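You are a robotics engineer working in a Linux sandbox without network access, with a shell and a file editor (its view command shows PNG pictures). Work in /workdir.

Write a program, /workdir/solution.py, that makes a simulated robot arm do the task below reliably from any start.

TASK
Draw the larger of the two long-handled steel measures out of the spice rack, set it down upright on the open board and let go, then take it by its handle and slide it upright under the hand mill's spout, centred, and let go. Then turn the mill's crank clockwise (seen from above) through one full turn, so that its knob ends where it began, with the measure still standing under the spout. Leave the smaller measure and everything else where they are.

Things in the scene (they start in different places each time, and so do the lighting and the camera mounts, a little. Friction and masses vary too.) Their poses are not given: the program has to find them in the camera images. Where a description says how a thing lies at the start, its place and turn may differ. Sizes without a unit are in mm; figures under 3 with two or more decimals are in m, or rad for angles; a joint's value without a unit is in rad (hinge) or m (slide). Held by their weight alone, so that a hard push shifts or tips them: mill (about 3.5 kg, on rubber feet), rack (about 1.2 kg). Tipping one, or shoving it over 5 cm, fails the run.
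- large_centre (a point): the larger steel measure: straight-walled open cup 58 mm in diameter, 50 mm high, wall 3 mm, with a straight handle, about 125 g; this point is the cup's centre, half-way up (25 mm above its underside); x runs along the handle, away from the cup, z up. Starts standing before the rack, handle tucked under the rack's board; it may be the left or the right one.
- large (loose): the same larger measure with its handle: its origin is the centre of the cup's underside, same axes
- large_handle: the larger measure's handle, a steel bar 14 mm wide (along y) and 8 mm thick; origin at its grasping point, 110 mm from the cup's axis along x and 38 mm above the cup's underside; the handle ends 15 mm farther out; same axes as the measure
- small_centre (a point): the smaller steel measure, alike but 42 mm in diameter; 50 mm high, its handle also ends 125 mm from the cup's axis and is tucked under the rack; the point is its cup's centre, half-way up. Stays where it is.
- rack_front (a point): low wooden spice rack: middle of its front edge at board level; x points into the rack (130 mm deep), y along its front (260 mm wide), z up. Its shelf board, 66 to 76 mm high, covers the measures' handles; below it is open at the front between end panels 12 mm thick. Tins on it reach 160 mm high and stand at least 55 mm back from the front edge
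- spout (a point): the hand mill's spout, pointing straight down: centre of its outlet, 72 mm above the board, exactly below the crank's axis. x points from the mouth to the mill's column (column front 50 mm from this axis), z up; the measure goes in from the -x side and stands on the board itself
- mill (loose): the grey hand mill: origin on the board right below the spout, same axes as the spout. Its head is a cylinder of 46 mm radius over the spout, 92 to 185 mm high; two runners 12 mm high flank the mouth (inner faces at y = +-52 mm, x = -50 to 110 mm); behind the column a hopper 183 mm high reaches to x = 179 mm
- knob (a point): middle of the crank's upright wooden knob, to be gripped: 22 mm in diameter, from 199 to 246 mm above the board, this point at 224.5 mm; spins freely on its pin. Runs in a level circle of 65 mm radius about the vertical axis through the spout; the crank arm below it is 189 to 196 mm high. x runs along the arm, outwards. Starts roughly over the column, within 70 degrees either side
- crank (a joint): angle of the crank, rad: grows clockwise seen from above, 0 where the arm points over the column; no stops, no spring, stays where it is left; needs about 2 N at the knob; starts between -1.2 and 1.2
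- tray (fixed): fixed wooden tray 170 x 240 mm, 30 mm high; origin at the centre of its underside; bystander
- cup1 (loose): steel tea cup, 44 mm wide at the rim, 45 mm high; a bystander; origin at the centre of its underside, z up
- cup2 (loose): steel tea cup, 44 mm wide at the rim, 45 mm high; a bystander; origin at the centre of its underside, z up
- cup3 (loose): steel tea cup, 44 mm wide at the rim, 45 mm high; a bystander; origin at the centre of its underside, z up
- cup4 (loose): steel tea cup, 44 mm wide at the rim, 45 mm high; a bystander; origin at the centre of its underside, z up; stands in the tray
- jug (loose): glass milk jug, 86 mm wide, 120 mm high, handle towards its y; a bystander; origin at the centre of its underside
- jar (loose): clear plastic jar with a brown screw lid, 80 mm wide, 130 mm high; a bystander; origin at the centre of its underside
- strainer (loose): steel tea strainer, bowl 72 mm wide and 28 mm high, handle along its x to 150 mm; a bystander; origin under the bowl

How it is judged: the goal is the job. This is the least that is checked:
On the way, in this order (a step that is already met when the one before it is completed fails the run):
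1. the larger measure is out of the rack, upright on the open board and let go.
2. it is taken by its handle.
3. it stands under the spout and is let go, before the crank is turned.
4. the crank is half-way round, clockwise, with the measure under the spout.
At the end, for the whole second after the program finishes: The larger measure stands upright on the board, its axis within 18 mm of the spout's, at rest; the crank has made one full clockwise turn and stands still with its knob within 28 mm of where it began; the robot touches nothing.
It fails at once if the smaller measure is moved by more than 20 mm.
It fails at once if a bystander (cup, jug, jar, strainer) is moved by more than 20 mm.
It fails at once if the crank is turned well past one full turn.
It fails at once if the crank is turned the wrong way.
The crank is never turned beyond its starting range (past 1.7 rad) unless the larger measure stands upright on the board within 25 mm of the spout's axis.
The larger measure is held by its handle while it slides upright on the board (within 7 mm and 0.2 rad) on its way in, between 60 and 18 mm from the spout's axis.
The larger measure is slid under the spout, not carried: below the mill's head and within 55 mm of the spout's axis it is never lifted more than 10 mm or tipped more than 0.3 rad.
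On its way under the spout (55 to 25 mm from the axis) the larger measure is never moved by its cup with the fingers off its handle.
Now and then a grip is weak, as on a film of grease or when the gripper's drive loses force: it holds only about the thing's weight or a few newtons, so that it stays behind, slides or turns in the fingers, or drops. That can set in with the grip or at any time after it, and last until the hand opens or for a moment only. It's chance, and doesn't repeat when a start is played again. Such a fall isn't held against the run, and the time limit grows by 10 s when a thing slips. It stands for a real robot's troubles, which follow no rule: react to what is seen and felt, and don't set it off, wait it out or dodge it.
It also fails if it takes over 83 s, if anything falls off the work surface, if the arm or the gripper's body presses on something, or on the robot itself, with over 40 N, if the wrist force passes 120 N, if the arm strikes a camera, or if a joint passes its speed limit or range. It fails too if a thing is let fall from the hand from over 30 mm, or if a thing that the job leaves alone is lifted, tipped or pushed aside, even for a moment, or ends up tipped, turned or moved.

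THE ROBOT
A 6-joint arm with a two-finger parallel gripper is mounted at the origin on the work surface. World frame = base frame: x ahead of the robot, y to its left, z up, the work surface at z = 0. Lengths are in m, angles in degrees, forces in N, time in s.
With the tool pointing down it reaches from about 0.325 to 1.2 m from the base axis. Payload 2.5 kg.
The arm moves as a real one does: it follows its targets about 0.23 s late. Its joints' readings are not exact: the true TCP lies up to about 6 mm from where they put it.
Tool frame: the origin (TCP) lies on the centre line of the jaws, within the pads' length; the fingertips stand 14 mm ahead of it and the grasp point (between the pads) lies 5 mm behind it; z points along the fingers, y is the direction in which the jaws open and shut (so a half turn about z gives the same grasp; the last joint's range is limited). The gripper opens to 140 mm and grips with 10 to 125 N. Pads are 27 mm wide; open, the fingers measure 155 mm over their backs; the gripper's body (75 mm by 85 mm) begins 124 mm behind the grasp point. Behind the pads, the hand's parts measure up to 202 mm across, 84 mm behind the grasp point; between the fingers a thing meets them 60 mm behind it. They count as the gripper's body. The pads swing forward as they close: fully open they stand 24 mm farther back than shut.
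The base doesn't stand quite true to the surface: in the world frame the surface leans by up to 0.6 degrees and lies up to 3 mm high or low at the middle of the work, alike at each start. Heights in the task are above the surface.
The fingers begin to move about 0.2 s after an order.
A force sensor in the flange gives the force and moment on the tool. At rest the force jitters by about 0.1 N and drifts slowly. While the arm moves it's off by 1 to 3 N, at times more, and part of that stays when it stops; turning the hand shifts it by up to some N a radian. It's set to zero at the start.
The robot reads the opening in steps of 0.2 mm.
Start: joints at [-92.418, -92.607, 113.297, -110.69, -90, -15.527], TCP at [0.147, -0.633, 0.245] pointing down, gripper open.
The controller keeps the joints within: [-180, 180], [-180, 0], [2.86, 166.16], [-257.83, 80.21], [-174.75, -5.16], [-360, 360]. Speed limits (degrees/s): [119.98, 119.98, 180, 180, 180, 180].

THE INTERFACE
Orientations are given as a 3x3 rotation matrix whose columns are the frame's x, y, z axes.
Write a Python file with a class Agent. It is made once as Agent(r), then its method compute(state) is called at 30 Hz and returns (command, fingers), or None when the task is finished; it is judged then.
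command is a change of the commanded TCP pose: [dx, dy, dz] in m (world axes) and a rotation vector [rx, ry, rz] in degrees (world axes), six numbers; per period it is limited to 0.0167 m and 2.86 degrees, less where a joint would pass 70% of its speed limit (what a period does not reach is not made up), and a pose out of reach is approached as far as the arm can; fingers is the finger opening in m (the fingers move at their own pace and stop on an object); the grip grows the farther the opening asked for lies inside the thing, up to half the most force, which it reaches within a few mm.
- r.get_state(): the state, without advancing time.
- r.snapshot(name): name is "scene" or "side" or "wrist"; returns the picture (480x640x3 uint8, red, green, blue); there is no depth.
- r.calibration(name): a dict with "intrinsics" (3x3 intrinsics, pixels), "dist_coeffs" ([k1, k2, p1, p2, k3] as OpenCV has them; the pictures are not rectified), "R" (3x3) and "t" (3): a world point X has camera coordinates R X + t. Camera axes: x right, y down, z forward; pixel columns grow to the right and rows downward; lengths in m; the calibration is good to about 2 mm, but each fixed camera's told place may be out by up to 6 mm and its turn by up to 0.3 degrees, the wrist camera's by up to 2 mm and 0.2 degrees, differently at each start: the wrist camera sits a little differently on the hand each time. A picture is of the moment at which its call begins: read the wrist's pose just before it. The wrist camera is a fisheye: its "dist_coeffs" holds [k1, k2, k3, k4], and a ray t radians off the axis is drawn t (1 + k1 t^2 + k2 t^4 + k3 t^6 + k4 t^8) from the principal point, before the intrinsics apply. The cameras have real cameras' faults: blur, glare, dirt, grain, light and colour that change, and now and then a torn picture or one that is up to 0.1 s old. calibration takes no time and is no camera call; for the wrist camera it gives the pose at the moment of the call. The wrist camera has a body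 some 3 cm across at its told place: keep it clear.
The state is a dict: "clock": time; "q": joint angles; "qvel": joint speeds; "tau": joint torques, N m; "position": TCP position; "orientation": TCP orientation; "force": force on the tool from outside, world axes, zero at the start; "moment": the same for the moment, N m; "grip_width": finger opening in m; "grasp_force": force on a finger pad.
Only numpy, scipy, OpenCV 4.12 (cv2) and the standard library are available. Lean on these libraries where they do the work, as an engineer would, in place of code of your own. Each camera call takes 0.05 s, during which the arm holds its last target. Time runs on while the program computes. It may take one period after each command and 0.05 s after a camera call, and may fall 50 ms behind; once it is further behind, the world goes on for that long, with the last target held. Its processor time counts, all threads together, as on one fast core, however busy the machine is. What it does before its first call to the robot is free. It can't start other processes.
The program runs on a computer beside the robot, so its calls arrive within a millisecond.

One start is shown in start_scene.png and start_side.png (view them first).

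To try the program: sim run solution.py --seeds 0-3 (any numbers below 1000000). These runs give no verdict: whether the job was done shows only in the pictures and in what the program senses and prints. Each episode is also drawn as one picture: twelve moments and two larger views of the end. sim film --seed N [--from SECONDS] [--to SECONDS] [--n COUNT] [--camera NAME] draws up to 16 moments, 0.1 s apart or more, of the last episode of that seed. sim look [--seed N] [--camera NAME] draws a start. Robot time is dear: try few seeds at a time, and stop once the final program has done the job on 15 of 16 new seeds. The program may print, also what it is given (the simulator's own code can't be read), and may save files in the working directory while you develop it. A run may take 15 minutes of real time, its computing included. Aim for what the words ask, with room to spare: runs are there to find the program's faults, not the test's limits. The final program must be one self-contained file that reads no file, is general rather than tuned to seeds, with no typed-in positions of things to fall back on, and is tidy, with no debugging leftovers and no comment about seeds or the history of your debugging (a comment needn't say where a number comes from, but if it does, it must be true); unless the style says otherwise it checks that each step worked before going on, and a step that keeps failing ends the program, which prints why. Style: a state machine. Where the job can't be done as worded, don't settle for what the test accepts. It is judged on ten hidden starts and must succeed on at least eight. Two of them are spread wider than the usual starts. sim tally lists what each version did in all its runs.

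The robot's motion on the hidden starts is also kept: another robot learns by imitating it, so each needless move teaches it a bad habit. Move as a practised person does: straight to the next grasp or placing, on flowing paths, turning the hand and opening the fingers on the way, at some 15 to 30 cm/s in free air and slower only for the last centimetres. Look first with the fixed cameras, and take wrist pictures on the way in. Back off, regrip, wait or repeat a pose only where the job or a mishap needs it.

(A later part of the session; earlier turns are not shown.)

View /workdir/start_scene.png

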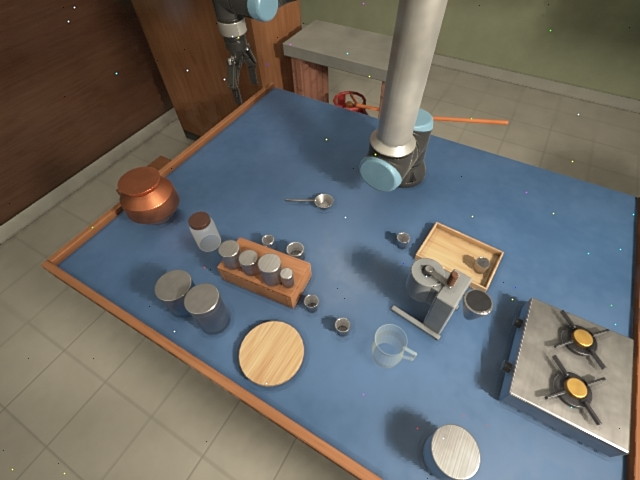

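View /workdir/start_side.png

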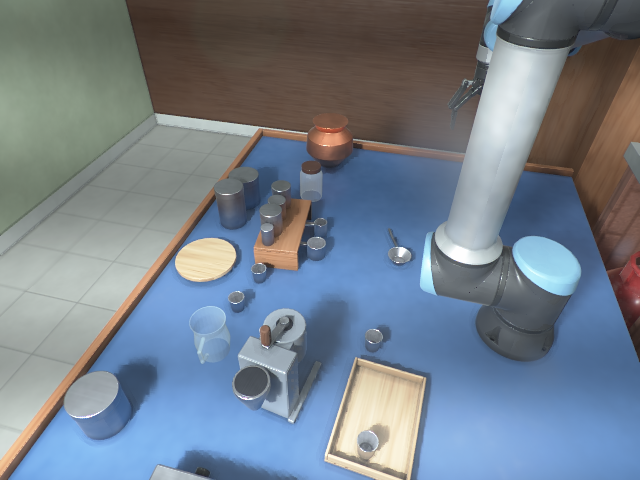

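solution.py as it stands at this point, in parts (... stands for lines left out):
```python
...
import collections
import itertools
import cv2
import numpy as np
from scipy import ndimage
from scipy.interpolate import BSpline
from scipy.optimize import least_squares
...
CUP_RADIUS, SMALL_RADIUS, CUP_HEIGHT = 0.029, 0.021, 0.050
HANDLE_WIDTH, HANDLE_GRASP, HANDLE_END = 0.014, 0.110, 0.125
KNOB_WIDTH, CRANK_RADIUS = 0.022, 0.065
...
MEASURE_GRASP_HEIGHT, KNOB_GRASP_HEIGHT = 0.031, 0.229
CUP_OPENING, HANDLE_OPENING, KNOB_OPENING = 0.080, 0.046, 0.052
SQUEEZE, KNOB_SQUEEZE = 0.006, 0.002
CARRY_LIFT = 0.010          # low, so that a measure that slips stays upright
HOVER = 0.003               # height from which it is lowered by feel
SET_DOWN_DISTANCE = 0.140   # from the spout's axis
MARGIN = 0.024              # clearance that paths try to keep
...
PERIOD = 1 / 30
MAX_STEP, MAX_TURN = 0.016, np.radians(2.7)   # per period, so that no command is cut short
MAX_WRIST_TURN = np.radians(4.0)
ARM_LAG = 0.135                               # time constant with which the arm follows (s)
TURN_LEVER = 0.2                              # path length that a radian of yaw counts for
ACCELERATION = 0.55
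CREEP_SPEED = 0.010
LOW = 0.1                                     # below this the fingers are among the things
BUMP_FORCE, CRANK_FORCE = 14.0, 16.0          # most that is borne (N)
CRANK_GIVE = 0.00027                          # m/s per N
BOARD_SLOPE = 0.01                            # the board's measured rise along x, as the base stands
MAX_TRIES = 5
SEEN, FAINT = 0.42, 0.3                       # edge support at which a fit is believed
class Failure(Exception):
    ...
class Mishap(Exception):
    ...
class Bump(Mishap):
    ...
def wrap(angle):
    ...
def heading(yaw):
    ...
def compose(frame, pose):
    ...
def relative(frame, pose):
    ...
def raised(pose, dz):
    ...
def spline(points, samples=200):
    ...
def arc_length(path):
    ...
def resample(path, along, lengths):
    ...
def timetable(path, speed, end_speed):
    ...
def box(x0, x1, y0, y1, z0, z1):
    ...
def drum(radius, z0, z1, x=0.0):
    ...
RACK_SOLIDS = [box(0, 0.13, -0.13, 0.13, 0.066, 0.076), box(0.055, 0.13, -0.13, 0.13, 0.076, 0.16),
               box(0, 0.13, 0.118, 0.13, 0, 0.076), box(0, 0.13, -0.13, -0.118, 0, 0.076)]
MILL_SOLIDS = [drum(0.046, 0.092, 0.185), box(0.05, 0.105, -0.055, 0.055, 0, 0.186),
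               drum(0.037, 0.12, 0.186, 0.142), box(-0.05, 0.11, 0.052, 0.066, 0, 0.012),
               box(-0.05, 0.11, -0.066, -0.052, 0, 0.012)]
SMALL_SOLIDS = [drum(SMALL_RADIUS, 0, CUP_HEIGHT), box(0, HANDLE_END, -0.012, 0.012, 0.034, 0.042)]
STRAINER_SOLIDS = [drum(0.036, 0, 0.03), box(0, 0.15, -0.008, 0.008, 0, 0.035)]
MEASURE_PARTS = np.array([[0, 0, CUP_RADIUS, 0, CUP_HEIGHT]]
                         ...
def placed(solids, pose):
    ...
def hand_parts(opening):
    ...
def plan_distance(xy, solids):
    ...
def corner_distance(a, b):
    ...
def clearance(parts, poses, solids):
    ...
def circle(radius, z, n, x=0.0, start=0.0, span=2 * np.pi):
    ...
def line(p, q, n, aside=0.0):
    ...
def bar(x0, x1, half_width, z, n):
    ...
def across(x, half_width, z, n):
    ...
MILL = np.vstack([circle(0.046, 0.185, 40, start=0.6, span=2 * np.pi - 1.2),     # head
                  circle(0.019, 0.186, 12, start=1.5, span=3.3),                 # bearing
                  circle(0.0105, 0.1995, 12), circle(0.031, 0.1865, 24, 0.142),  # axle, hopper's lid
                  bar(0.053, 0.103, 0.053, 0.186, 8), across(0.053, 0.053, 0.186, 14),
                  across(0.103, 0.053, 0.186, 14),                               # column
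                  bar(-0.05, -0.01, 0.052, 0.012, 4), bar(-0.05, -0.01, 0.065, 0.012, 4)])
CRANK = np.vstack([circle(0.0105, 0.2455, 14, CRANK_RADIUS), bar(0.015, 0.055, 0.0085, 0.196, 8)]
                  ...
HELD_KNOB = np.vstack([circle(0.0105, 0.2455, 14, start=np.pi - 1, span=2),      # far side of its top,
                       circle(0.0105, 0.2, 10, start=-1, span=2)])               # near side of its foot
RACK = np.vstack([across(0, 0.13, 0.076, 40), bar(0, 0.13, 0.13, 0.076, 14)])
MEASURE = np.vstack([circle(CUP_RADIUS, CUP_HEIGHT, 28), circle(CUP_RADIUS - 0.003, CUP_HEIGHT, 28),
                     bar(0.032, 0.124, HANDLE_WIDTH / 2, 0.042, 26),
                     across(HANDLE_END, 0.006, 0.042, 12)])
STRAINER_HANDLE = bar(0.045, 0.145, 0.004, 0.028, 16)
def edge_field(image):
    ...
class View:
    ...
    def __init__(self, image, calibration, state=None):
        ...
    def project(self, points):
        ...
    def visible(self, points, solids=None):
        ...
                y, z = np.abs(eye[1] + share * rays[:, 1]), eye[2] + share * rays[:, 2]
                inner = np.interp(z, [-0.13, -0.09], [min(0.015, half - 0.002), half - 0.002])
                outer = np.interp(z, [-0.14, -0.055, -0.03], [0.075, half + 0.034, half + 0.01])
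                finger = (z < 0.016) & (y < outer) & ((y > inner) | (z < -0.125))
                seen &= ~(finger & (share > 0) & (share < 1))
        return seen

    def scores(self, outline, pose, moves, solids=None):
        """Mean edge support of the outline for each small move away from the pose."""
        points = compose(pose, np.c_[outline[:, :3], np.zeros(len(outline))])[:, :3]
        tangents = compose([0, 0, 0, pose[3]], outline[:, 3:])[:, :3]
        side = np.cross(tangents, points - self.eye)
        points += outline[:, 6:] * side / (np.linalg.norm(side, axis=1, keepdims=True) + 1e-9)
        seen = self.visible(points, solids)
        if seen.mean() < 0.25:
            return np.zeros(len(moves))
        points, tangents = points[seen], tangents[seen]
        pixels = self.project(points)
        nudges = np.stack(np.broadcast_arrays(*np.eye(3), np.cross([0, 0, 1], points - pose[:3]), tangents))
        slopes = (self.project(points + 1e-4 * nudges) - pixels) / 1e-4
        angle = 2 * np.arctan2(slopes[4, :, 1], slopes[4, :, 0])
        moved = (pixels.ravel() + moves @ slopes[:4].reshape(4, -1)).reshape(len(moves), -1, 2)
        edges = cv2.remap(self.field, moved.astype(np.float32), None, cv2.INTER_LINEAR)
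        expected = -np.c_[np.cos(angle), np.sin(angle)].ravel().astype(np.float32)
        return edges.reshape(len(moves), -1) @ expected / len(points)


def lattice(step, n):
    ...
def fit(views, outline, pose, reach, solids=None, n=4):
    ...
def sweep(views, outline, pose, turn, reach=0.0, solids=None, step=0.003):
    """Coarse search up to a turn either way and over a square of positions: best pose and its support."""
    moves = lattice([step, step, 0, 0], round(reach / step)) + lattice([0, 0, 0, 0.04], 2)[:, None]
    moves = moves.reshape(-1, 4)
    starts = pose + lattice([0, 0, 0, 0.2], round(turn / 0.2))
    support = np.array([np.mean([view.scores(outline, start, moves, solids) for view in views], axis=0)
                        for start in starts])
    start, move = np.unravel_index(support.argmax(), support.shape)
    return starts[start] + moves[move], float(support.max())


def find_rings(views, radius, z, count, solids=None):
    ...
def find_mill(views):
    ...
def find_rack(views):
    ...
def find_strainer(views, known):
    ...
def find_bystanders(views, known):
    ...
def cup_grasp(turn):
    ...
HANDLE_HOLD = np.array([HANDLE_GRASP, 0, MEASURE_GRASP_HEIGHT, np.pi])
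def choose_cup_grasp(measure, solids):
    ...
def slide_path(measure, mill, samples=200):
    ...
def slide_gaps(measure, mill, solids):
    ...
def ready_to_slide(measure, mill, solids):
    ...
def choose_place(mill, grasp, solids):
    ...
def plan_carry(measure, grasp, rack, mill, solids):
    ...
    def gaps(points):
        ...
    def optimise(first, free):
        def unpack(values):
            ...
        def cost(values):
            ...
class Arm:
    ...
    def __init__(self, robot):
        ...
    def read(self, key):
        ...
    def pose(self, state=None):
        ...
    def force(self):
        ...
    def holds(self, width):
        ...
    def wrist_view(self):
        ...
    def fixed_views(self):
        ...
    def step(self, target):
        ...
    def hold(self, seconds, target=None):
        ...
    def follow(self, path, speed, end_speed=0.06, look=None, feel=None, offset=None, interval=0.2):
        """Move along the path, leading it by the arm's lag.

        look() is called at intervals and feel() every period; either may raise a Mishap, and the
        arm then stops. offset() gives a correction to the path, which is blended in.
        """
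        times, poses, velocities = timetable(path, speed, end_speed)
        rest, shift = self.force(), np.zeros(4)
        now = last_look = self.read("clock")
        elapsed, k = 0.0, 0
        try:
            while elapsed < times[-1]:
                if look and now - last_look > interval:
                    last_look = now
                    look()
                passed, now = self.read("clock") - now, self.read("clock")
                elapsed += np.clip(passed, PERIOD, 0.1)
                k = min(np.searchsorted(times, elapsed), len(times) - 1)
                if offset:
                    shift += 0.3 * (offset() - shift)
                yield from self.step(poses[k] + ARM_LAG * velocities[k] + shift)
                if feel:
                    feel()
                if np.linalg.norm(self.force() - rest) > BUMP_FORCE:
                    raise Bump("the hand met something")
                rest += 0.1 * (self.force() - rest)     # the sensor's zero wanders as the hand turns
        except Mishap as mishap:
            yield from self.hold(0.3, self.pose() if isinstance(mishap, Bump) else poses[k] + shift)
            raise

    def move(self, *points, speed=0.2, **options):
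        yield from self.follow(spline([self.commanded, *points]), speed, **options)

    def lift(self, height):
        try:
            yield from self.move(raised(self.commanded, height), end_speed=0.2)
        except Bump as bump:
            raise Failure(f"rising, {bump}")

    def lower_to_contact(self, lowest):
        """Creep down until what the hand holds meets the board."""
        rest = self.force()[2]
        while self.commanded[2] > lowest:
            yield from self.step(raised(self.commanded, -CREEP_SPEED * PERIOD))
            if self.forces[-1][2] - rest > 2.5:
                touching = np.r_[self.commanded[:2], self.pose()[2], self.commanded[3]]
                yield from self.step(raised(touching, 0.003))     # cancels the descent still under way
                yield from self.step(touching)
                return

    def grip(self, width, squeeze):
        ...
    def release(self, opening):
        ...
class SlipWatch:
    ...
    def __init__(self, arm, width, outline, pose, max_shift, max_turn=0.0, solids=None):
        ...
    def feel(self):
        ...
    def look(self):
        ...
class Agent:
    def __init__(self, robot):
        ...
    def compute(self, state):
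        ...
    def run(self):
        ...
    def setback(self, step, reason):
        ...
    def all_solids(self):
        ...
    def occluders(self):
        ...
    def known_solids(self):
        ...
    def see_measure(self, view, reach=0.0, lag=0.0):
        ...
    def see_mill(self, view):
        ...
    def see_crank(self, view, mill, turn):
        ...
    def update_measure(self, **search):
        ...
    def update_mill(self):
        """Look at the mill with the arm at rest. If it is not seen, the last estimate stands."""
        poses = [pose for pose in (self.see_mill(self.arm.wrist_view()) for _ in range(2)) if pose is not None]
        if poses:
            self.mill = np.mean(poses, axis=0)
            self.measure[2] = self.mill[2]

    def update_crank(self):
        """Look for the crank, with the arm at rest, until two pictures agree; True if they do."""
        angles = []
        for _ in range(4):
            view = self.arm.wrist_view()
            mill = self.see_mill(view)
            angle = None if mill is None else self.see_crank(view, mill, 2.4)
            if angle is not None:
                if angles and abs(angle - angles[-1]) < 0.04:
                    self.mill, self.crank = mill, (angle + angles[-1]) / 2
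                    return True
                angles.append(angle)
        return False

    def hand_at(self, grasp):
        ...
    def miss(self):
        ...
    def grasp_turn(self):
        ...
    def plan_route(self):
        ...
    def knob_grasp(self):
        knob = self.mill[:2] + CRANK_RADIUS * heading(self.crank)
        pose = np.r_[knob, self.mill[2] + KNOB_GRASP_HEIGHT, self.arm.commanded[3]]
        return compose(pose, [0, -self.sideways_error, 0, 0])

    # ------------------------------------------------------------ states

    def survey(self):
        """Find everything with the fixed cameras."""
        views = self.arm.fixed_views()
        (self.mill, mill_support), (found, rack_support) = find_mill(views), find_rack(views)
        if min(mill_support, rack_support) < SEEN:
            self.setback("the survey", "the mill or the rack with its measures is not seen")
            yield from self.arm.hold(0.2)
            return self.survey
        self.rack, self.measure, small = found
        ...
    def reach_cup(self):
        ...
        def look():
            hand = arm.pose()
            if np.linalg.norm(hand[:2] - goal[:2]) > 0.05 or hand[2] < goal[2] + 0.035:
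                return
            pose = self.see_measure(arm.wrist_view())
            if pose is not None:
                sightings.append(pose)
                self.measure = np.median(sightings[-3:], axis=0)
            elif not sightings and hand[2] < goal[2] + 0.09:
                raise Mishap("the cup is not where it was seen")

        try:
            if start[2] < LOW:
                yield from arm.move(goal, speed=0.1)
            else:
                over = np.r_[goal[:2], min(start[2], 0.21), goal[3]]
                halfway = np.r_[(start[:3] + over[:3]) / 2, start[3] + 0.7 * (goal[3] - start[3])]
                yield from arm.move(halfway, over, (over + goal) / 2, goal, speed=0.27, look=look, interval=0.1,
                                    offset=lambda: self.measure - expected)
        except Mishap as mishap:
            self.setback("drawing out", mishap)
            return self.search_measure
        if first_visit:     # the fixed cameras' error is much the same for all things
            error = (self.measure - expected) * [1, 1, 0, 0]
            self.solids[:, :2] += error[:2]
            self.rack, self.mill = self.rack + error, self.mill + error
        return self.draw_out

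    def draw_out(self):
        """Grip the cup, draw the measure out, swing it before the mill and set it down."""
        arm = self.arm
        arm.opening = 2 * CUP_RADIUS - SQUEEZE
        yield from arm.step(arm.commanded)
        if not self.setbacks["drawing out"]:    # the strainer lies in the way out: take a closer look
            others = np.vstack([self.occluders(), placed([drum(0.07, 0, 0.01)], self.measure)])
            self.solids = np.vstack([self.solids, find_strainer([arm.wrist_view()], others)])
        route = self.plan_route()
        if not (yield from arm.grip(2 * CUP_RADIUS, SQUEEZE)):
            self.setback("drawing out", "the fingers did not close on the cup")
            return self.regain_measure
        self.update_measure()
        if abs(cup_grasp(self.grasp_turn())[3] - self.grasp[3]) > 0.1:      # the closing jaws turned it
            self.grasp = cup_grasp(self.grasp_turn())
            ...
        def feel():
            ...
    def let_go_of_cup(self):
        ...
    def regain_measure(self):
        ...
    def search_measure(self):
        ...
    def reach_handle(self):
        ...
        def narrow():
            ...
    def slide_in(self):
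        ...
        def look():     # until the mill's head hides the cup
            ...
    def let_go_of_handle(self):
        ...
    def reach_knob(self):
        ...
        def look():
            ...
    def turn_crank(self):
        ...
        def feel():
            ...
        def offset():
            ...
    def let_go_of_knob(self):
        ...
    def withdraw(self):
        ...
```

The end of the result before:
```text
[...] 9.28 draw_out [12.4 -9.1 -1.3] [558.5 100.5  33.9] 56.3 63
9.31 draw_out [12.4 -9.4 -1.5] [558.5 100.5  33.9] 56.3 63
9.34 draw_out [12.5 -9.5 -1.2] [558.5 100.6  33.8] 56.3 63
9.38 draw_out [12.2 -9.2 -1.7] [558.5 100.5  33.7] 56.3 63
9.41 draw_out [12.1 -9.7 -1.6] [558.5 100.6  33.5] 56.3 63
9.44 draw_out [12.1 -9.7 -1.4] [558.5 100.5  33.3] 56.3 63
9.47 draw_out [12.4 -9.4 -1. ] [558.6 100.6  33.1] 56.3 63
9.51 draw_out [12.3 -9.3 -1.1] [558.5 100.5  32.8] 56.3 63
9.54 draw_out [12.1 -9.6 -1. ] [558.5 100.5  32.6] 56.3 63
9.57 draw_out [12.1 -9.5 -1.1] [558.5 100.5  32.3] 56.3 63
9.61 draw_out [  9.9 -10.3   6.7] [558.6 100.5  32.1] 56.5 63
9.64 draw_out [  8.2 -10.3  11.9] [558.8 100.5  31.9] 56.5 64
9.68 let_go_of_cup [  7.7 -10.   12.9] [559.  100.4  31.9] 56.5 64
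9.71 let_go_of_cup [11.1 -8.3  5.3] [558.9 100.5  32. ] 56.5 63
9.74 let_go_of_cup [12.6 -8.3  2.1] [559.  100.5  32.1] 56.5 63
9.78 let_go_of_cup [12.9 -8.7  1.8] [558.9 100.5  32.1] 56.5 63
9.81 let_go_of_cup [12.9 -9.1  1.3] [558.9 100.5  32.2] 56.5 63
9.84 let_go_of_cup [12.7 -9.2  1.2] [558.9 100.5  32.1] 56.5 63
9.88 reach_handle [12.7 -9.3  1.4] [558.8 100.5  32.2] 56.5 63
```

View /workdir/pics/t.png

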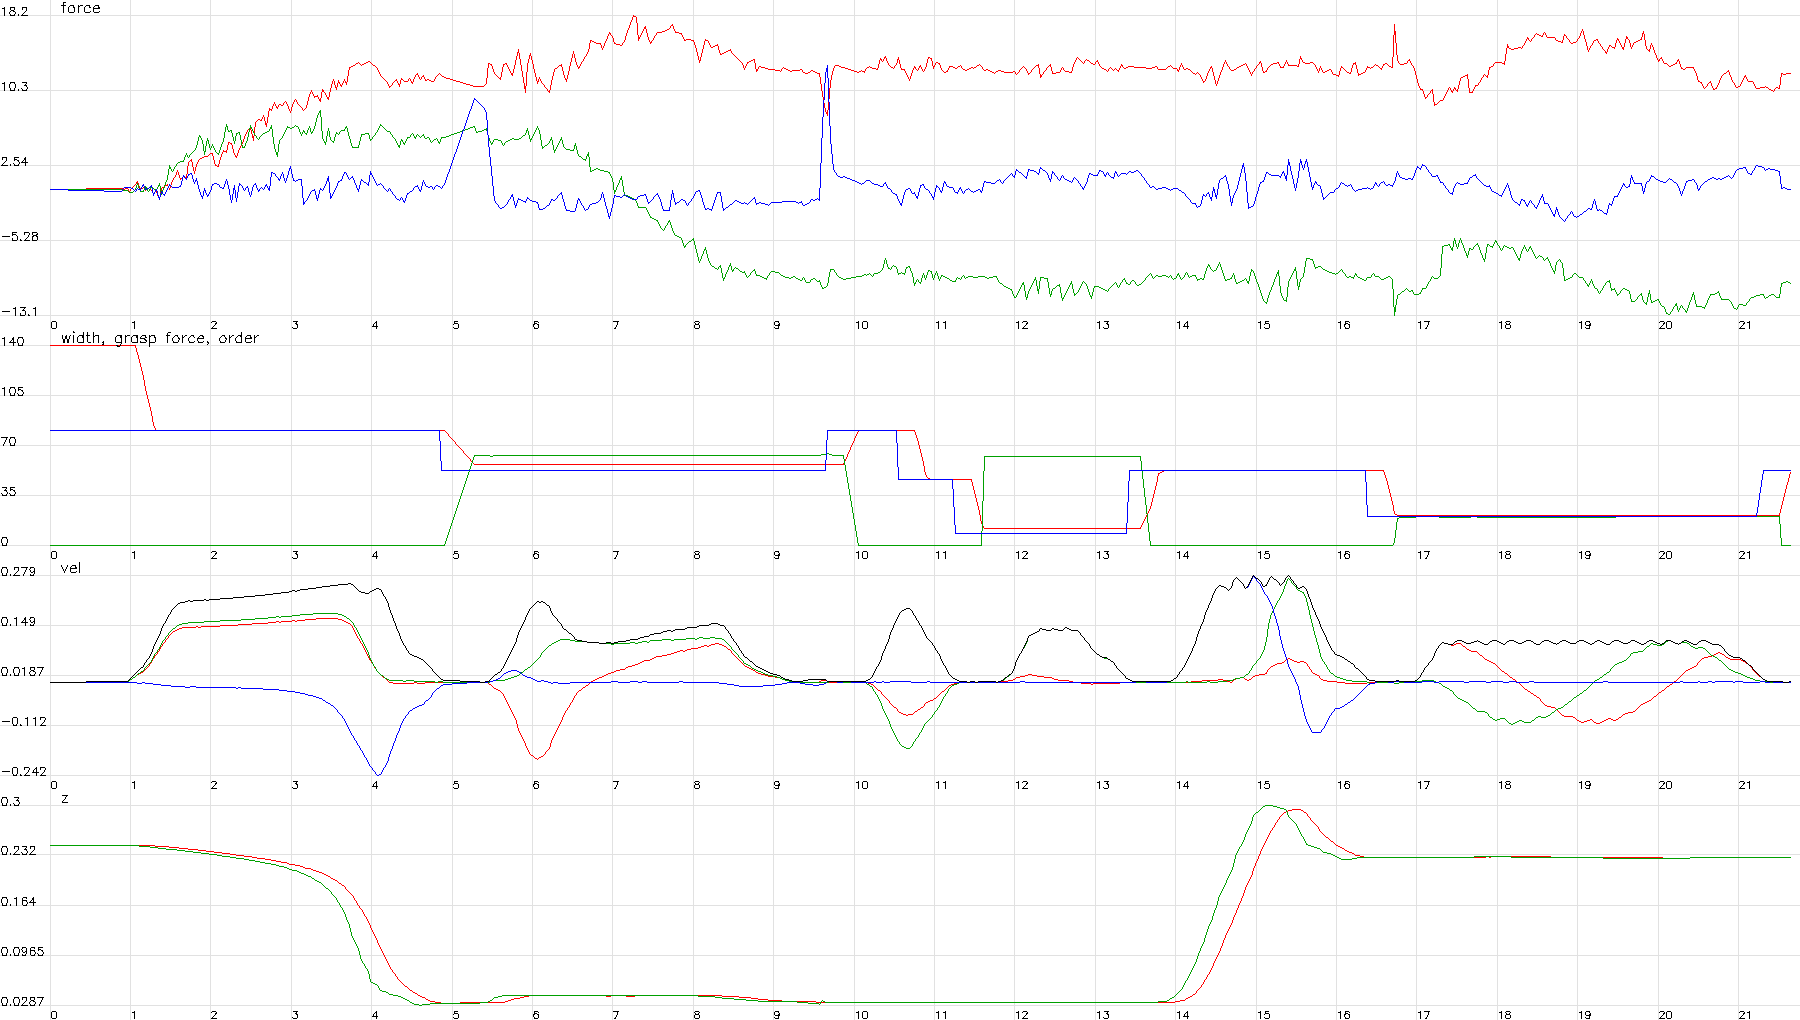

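```bash
cd /workdir; python3 dev/t1.py > /tmp/t1_before.txt 2>&1; python3 - <<'E'
exec(open('dev/ed.py').read())
rep('''    def scores(self, outline, pose, moves, solids=None):
        """Mean edge support of the outline for each small move away from the pose."""
''','''    def scores(self, outline, pose, moves, solids=None, whole=False):
        """Mean edge support of the outline's visible part, or the whole of it, for small moves from the pose."""
''')
rep("@ expected / len(points)","@ expected / len(outline if whole else points)")
rep('''    """Coarse search up to a turn either way and over a square of positions: best pose and its support."""
''','''    """Coarse search up to a turn either way and over a square of positions: best pose and its support.

    The whole outline counts, since a mostly hidden one can match stray edges well.
    """
''')
rep('''[view.scores(outline, start, moves, solids) for view in views], axis=0)
''','''[view.scores(outline, start, moves, solids, whole=True) for view in views], axis=0)
''')
rep('''    def update_crank(self):
        """Look for the crank, with the arm at rest, until two pictures agree; True if they do."""''','''    def update_crank(self, turn):
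        """Look for the crank within a turn either way until two pictures agree; True if they do."""''')
rep("self.see_crank(view, mill, 2.4)","self.see_crank(view, mill, turn)")
rep('''        except Mishap as mishap:
            self.setback("cranking", mishap)
        return self.let_go_of_knob

    def let_go_of_knob(self):
        """With the fingers open, see where the crank stands."""
        arm = self.arm
        yield from arm.release(KNOB_OPENING)
        if not self.update_crank():
            self.setback("finding the crank", "it is not seen")
            if arm.commanded[2] < KNOB_GRASP_HEIGHT + 0.04:
                yield from arm.lift(0.06)
            return self.let_go_of_knob
        if self.crank_goal is None:
            return self.reach_knob
''','''        except Mishap as mishap:
            self.setback("cranking", mishap)
            return self.regain_knob
        return self.let_go_of_knob

    def let_go_of_knob(self):
        """Open the fingers and see that the knob stays between them."""
        yield from self.arm.release(KNOB_OPENING)
        if self.update_crank(0.2):
            return self.check_turn
        yield from self.rise_clear()
        return self.regain_knob

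    def regain_knob(self):
        """Open the fingers and look for the crank all round."""
        yield from self.arm.release(KNOB_OPENING)
        if self.update_crank(2.4):
            return self.reach_knob if self.crank_goal is None else self.check_turn
        self.setback("finding the crank", "it is not seen")
        yield from self.rise_clear()
        return self.regain_knob

    def check_turn(self):
        """Finish if the knob is back where it began."""
''')
done()
E
sed -n '/def reach_knob/,$p' solution.py
```

```text
    def reach_knob(self):
        """Rise past the mill's head and come down on the knob, correcting the aim with wrist pictures."""
        arm, mills, angles = self.arm, [], []
        goal, start = self.knob_grasp(), arm.commanded
        top = raised(goal, 0.06)
        side = np.r_[start[:2], top[2], start[3]]

        def look():
            if arm.pose()[2] < 0.07:
                return
            view = arm.wrist_view()
            mill = self.see_mill(view)
            angle = None if mill is None else self.see_crank(view, mill, 0.2 if angles else 1.0)
            if angle is not None:
                mills.append(mill)
                angles.append(angle)
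                self.crank = np.median(angles)
                if len(mills) >= 3:     # one picture alone may be stale
                    self.mill = np.median(mills[-5:], axis=0)

        try:
            if start[2] < LOW:
                yield from arm.move((start + side) / 2, raised(side, -0.02), raised((side + top) / 2, 0.01), top, goal,
                                    speed=0.27, look=look, offset=lambda: self.knob_grasp() - goal)
                if len(angles) < 3:
                    return self.let_go_of_knob
            elif abs(relative(start, goal)[1]) < 0.012:
                yield from arm.move(goal, speed=0.1)
            else:
                yield from arm.move(side, side, top, top, goal)
        except Mishap as mishap:
            self.setback("cranking", mishap)
            yield from arm.lift(0.05)
            return self.let_go_of_knob
        return self.turn_crank

    def turn_crank(self):
        """Grip the knob and lead it round clockwise, giving way to radial and vertical force."""
        arm = self.arm
        if self.crank_goal is None:
            self.crank_goal = self.crank - 2 * np.pi
        rest = arm.force()
        if not (yield from arm.grip(KNOB_WIDTH, KNOB_SQUEEZE)):
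            self.setback("cranking", "the fingers did not close on the knob")
            return self.let_go_of_knob
        view = arm.wrist_view()
        knob, support = fit([view], HELD_KNOB, raised(arm.pose(), -KNOB_GRASP_HEIGHT), (0.004, 0.004, 0, 0))
        mill = self.see_mill(view)
        if mill is not None and support > SEEN:     # the closing jaws may have turned the crank a little
            dx, dy = (knob - mill)[:2]
            self.crank += np.clip(wrap(np.arctan2(dy, dx) - self.crank), -0.04, 0.04)
        watch = SlipWatch(arm, KNOB_WIDTH, HELD_KNOB, knob, 0.005)
        start = self.crank
        centre = arm.commanded[:2] - CRANK_RADIUS * heading(start)
        route = np.tile(arm.commanded, (400, 1))
        route[:, :2] = centre + CRANK_RADIUS * heading(np.linspace(start, self.crank_goal, len(route))).T
        route[:, 2] += BOARD_SLOPE * (route[:, 0] - route[0, 0])
        give, rate = np.zeros(4), np.zeros(4)      # of the circle: its centre's x, y and z, and its radius

        def feel():
            dx, dy = arm.pose()[:2] - centre - give[:2]
            self.crank += wrap(np.arctan2(dy, dx) - self.crank)
            push, outward = arm.forces[-1] - rest, heading(self.crank)
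            radial = push[:2] @ outward
            rate[:] = CRANK_GIVE * np.r_[radial * outward, 0.7 * push[2], radial]
            give[:] += rate * PERIOD
            watch.feel()
            if start - self.crank > 0.4 and np.linalg.norm((arm.force() - rest)[:2]) > CRANK_FORCE:
                arm.opening = KNOB_OPENING
                raise Bump("the crank binds")

        def offset():
            ahead, outward = give + ARM_LAG * rate, (arm.commanded[:2] - centre) / CRANK_RADIUS
            return np.r_[ahead[:2] + ahead[3] * outward, ahead[2], 0]

        try:
            yield from arm.follow(route, 0.105, look=watch.look, feel=feel, offset=offset)
        except Mishap as mishap:
            self.setback("cranking", mishap)
            return self.regain_knob
        return self.let_go_of_knob

    def let_go_of_knob(self):
        """Open the fingers and see that the knob stays between them."""
        yield from self.arm.release(KNOB_OPENING)
        if self.update_crank(0.2):
            return self.check_turn
        yield from self.rise_clear()
        return self.regain_knob

    def regain_knob(self):
        """Open the fingers and look for the crank all round."""
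        yield from self.arm.release(KNOB_OPENING)
        if self.update_crank(2.4):
            return self.reach_knob if self.crank_goal is None else self.check_turn
        self.setback("finding the crank", "it is not seen")
        yield from self.rise_clear()
        return self.regain_knob

    def check_turn(self):
        """Finish if the knob is back where it began."""
        left = self.crank - self.crank_goal
        if left < -0.3:
            raise Failure(f"the crank went {np.degrees(-left):.0f} degrees past the full turn")
        if left > 0.1:
            self.setback("finishing the turn", f"{np.degrees(left):.0f} degrees are left")
            return self.reach_knob
        return self.withdraw

    def withdraw(self):
        yield from self.arm.lift(0.05)
```

```bash
cd /workdir; python3 - <<'E'
exec(open('dev/ed.py').read())
rep('''                if len(angles) < 3:
                    return self.let_go_of_knob''','''                if len(angles) < 3:
                    return self.regain_knob''')
rep('''            yield from arm.lift(0.05)
            return self.let_go_of_knob''','''            yield from arm.lift(0.05)
            return self.regain_knob''')
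rep('''"the fingers did not close on the knob")
            return self.let_go_of_knob''','''"the fingers did not close on the knob")
            return self.regain_knob''')
rep('''        if self.update_crank(0.2):
            return self.check_turn
        yield from self.rise_clear()
        return self.regain_knob
''','''        return self.check_turn if self.update_crank(0.2) else self.rise_to_look
''')
rep('''        self.setback("finding the crank", "it is not seen")
        yield from self.rise_clear()
        return self.regain_knob
''','''        self.setback("finding the crank", "it is not seen")
        return self.rise_to_look

    def rise_to_look(self):
        """Get the fingers out of the way, for a better look at the crank."""
        yield from self.withdraw()
        yield from self.arm.hold(0.15)
        return self.regain_knob
''')
between('''    def check_turn(self):''','''        if left > 0.1:''','''XXX''') if False else None
done()
s=open('solution.py').read()
i=s.index('    def check_turn(self):')
s=s[:i]+'''    def withdraw(self):
        """Rise clear of the knob."""
        height = self.mill[2] + KNOB_GRASP_HEIGHT + 0.05 - self.arm.commanded[2]
        if height > 0.005:
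            yield from self.arm.lift(height)
'''
s=s.replace('''        return self.check_turn if self.update_crank(0.2)''','''        return self.judge_turn() if self.update_crank(0.2)''').replace("is None else self.check_turn\n","is None else self.judge_turn()\n")
s=s.replace('''        return compose(pose, [0, -self.sideways_error, 0, 0])
''','''        return compose(pose, [0, -self.sideways_error, 0, 0])

    def judge_turn(self):
        """The state that follows from where the crank is seen to stand."""
        left = self.crank - self.crank_goal
        if left < -0.3:
            self.setback("finding the crank", f"it is seen {np.degrees(-left):.0f} degrees past the full turn")
            return self.rise_to_look
        if left > 0.1:
            self.setback("finishing the turn", f"{np.degrees(left):.0f} degrees are left")
            return self.reach_knob
        return self.withdraw
''')
open('solution.py','w').write(s)
E
sed -n '/def let_go_of_knob/,$p' solution.py; awk 'length>120' solution.py; python3 dev/t1.py > /tmp/t1_after.txt 2>&1; paste -d'\n' /tmp/t1_before.txt /tmp/t1_after.txt | cut -c1-220
```

```text
    def let_go_of_knob(self):
        """Open the fingers and see that the knob stays between them."""
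        yield from self.arm.release(KNOB_OPENING)
        return self.judge_turn() if self.update_crank(0.2) else self.rise_to_look

    def regain_knob(self):
        """Open the fingers and look for the crank all round."""
        yield from self.arm.release(KNOB_OPENING)
        if self.update_crank(2.4):
            return self.reach_knob if self.crank_goal is None else self.judge_turn()
        self.setback("finding the crank", "it is not seen")
        return self.rise_to_look

    def rise_to_look(self):
        """Get the fingers out of the way, for a better look at the crank."""
        yield from self.withdraw()
        yield from self.arm.hold(0.15)
        return self.regain_knob

    def withdraw(self):
        """Rise clear of the knob."""
        height = self.mill[2] + KNOB_GRASP_HEIGHT + 0.05 - self.arm.commanded[2]
        if height > 0.005:
            yield from self.arm.lift(height)
0 1.07 0.66 [-0.048 -0.053] [-0.041  0.057] 9 turn 0 room 0.014 zmax 0.010 [-0.141 -0.021  0.003 -2.749] 0.97 0.94
0 1.07 0.66 [-0.048 -0.053] [-0.041  0.057] 9 turn 0 room 0.014 zmax 0.010 [-0.141 -0.021  0.003 -2.749] 1.12 1.12
1 0.99 0.77 [-0.051  0.056] [-0.045 -0.057] 9 turn 0 room 0.014 zmax 0.010 [-1.410e-01  2.000e-03  3.000e-03  3.094e+00] 1.26 0.56
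1 0.99 0.77 [-0.051  0.056] [-0.045 -0.057] 9 turn 0 room 0.014 zmax 0.010 [-1.410e-01  2.000e-03  3.000e-03  3.094e+00] 1.40 0.62
2 1.17 0.76 [-0.045 -0.054] [-0.045  0.059] 9 turn 0 room 0.014 zmax 0.010 [-1.410e-01  1.000e-03  3.000e-03  3.073e+00] 1.30 0.53
2 1.17 0.76 [-0.045 -0.054] [-0.045  0.059] 9 turn 0 room 0.014 zmax 0.010 [-1.410e-01  1.000e-03  3.000e-03  3.073e+00] 1.48 0.69
3 1.09 0.90 [-0.045 -0.051] [-0.05   0.054] 9 turn 0 room 0.014 zmax 0.010 [-0.141  0.022  0.003  2.876] 1.09 0.59
3 1.09 0.90 [-0.045 -0.051] [-0.05   0.054] 9 turn 0 room 0.014 zmax 0.010 [-0.141  0.022  0.003  2.876] 1.23 0.73
4 1.02 0.72 [-0.044  0.058] [-0.042 -0.05 ] 9 turn 0 room 0.014 zmax 0.010 [-1.410e-01  1.000e-03  3.000e-03  2.776e+00] 1.20 0.63
4 1.02 0.72 [-0.044  0.058] [-0.042 -0.05 ] 9 turn 0 room 0.014 zmax 0.010 [-1.410e-01  1.000e-03  3.000e-03  2.776e+00] 1.42 0.82
5 0.96 0.79 [-0.043  0.055] [-0.041 -0.052] 9 turn 0 room 0.014 zmax 0.010 [-1.400e-01  1.000e-03  3.000e-03  3.014e+00] 1.12 0.56
5 0.96 0.79 [-0.043  0.055] [-0.041 -0.052] 9 turn 0 room 0.014 zmax 0.010 [-1.400e-01  1.000e-03  3.000e-03  3.014e+00] 1.18 0.62
6 1.02 0.74 [-0.049  0.049] [-0.043 -0.054] 9 turn 0 room 0.014 zmax 0.010 [-0.139 -0.     0.003  2.976] 1.18 0.67
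6 1.02 0.74 [-0.049  0.049] [-0.043 -0.054] 9 turn 0 room 0.014 zmax 0.010 [-0.139 -0.     0.003  2.976] 1.27 0.78
7 1.23 0.75 [-0.045  0.051] [-0.044 -0.052] 9 turn 0 room 0.014 zmax 0.010 [-1.410e-01  1.000e-03  3.000e-03  3.044e+00] 1.21 0.64
7 1.23 0.75 [-0.045  0.051] [-0.044 -0.052] 9 turn 0 room 0.014 zmax 0.010 [-1.410e-01  1.000e-03  3.000e-03  3.044e+00] 1.35 0.74
8 1.13 0.66 [-0.047  0.051] [-0.05  -0.051] 9 turn 0 room 0.014 zmax 0.010 [-1.400e-01  1.000e-03  3.000e-03  3.027e+00] 1.12 0.55
8 1.13 0.66 [-0.047  0.051] [-0.05  -0.051] 9 turn 0 room 0.014 zmax 0.010 [-1.400e-01  1.000e-03  3.000e-03  3.027e+00] 1.23 0.67
9 1.14 0.91 [-0.042 -0.051] [-0.047  0.053] 9 turn 0 room 0.014 zmax 0.010 [-1.380e-01  3.000e-03  3.000e-03  3.052e+00] 1.21 0.99
9 1.14 0.91 [-0.042 -0.051] [-0.047  0.053] 9 turn 0 room 0.014 zmax 0.010 [-1.380e-01  3.000e-03  3.000e-03  3.052e+00] 1.40 1.18
10 1.12 0.72 [-0.044 -0.051] [-0.042  0.06 ] 9 turn 0 room 0.014 zmax 0.010 [-1.41e-01  1.00e-03  3.00e-03  3.02e+00] 1.32 0.57
10 1.12 0.72 [-0.044 -0.051] [-0.042  0.06 ] 9 turn 0 room 0.014 zmax 0.010 [-1.41e-01  1.00e-03  3.00e-03  3.02e+00] 1.52 0.67
11 1.17 0.78 [-0.045 -0.057] [-0.045  0.05 ] 9 turn 30 room 0.012 zmax 0.010 [-1.400e-01 -2.000e-02  3.000e-03  3.138e+00] 1.22 1.02
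11 1.17 0.78 [-0.045 -0.057] [-0.045  0.05 ] 9 turn 30 room 0.012 zmax 0.010 [-1.400e-01 -2.000e-02  3.000e-03  3.138e+00] 1.36 1.16
12 1.19 0.95 [-0.048 -0.06 ] [-0.044  0.046] 9 turn 0 room 0.014 zmax 0.010 [-1.410e-01  2.000e-03  3.000e-03  3.053e+00] 1.32 1.00
12 1.19 0.95 [-0.048 -0.06 ] [-0.044  0.046] 9 turn 0 room 0.014 zmax 0.010 [-1.410e-01  2.000e-03  3.000e-03  3.053e+00] 1.47 1.16
13 1.24 1.01 [-0.046 -0.056] [-0.042  0.05 ] 9 turn 0 room 0.014 zmax 0.010 [-0.11   0.024  0.003  2.524] 1.21 1.11
13 1.24 1.01 [-0.046 -0.056] [-0.042  0.05 ] 9 turn 0 room 0.014 zmax 0.010 [-0.11   0.024  0.003  2.524] 1.31 1.34
14 0.98 0.74 [-0.045 -0.057] [-0.046  0.053] 9 turn 0 room 0.014 zmax 0.010 [-1.400e-01  1.000e-03  3.000e-03  2.743e+00] 1.27 0.96
14 0.98 0.74 [-0.045 -0.057] [-0.046  0.053] 9 turn 0 room 0.014 zmax 0.010 [-1.400e-01  1.000e-03  3.000e-03  2.743e+00] 1.44 1.11
15 1.12 0.89 [-0.044 -0.06 ] [-0.044  0.055] 9 turn 0 room 0.014 zmax 0.010 [-1.41e-01  0.00e+00  3.00e-03  3.04e+00] 1.24 0.37
15 1.12 0.89 [-0.044 -0.06 ] [-0.044  0.055] 9 turn 0 room 0.014 zmax 0.010 [-1.41e-01  0.00e+00  3.00e-03  3.04e+00] 1.36 0.45
16 1.10 0.66 [-0.042 -0.053] [-0.043  0.054] 9 turn 0 room 0.014 zmax 0.010 [-1.410e-01  2.000e-03  3.000e-03  3.064e+00] 1.27 0.78
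16 1.10 0.66 [-0.042 -0.053] [-0.043  0.054] 9 turn 0 room 0.014 zmax 0.010 [-1.410e-01  2.000e-03  3.000e-03  3.064e+00] 1.43 0.91
17 1.05 0.58 [-0.044 -0.051] [-0.052  0.052] 9 turn 0 room 0.014 zmax 0.010 [-1.400e-01  1.000e-03  3.000e-03  2.975e+00] 1.17 1.24
17 1.05 0.58 [-0.044 -0.051] [-0.052  0.052] 9 turn 0 room 0.014 zmax 0.010 [-1.400e-01  1.000e-03  3.000e-03  2.975e+00] 1.28 1.32
18 1.02 0.86 [-0.048  0.05 ] [-0.042 -0.055] 9 turn 0 room 0.014 zmax 0.010 [-1.410e-01  1.000e-03  3.000e-03  3.061e+00] 1.16 0.70
18 1.02 0.86 [-0.048  0.05 ] [-0.042 -0.055] 9 turn 0 room 0.014 zmax 0.010 [-1.410e-01  1.000e-03  3.000e-03  3.061e+00] 1.23 0.71
19 1.17 0.72 [-0.043  0.06 ] [-0.045 -0.051] 9 turn 0 room 0.014 zmax 0.010 [-1.410e-01  1.000e-03  3.000e-03  3.069e+00] 1.19 0.70
19 1.17 0.72 [-0.043  0.06 ] [-0.045 -0.051] 9 turn 0 room 0.014 zmax 0.010 [-1.410e-01  1.000e-03  3.000e-03  3.069e+00] 1.21 0.72
20 1.15 0.75 [-0.047  0.055] [-0.05 -0.06] 9 turn 0 room 0.014 zmax 0.010 [-1.400e-01  1.000e-03  3.000e-03  3.065e+00] 1.38 0.62
20 1.15 0.75 [-0.047  0.055] [-0.05 -0.06] 9 turn 0 room 0.014 zmax 0.010 [-1.400e-01  1.000e-03  3.000e-03  3.065e+00] 1.50 0.68
21 0.95 0.61 [-0.045 -0.052] [-0.042  0.05 ] 9 turn 0 room 0.014 zmax 0.010 [-1.410e-01  1.000e-03  3.000e-03  3.054e+00] 1.19 1.11
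21 0.95 0.61 [-0.045 -0.052] [-0.042  0.05 ] 9 turn 0 room 0.014 zmax 0.010 [-1.410e-01  1.000e-03  3.000e-03  3.054e+00] 1.26 1.11
22 1.14 0.90 [-0.047 -0.06 ] [-0.046  0.059] 9 turn 0 room 0.014 zmax 0.010 [-1.410e-01  2.000e-03  3.000e-03  3.064e+00] 1.33 1.18
22 1.14 0.90 [-0.047 -0.06 ] [-0.046  0.059] 9 turn 0 room 0.014 zmax 0.010 [-1.410e-01  2.000e-03  3.000e-03  3.064e+00] 1.40 1.16
23 1.13 0.80 [-0.046  0.053] [-0.045 -0.055] 9 turn 0 room 0.014 zmax 0.010 [-1.410e-01  1.000e-03  3.000e-03  3.061e+00] 1.37 0.73
23 1.13 0.80 [-0.046  0.053] [-0.045 -0.055] 9 turn 0 room 0.014 zmax 0.010 [-1.410e-01  1.000e-03  3.000e-03  3.061e+00] 1.35 0.68
```

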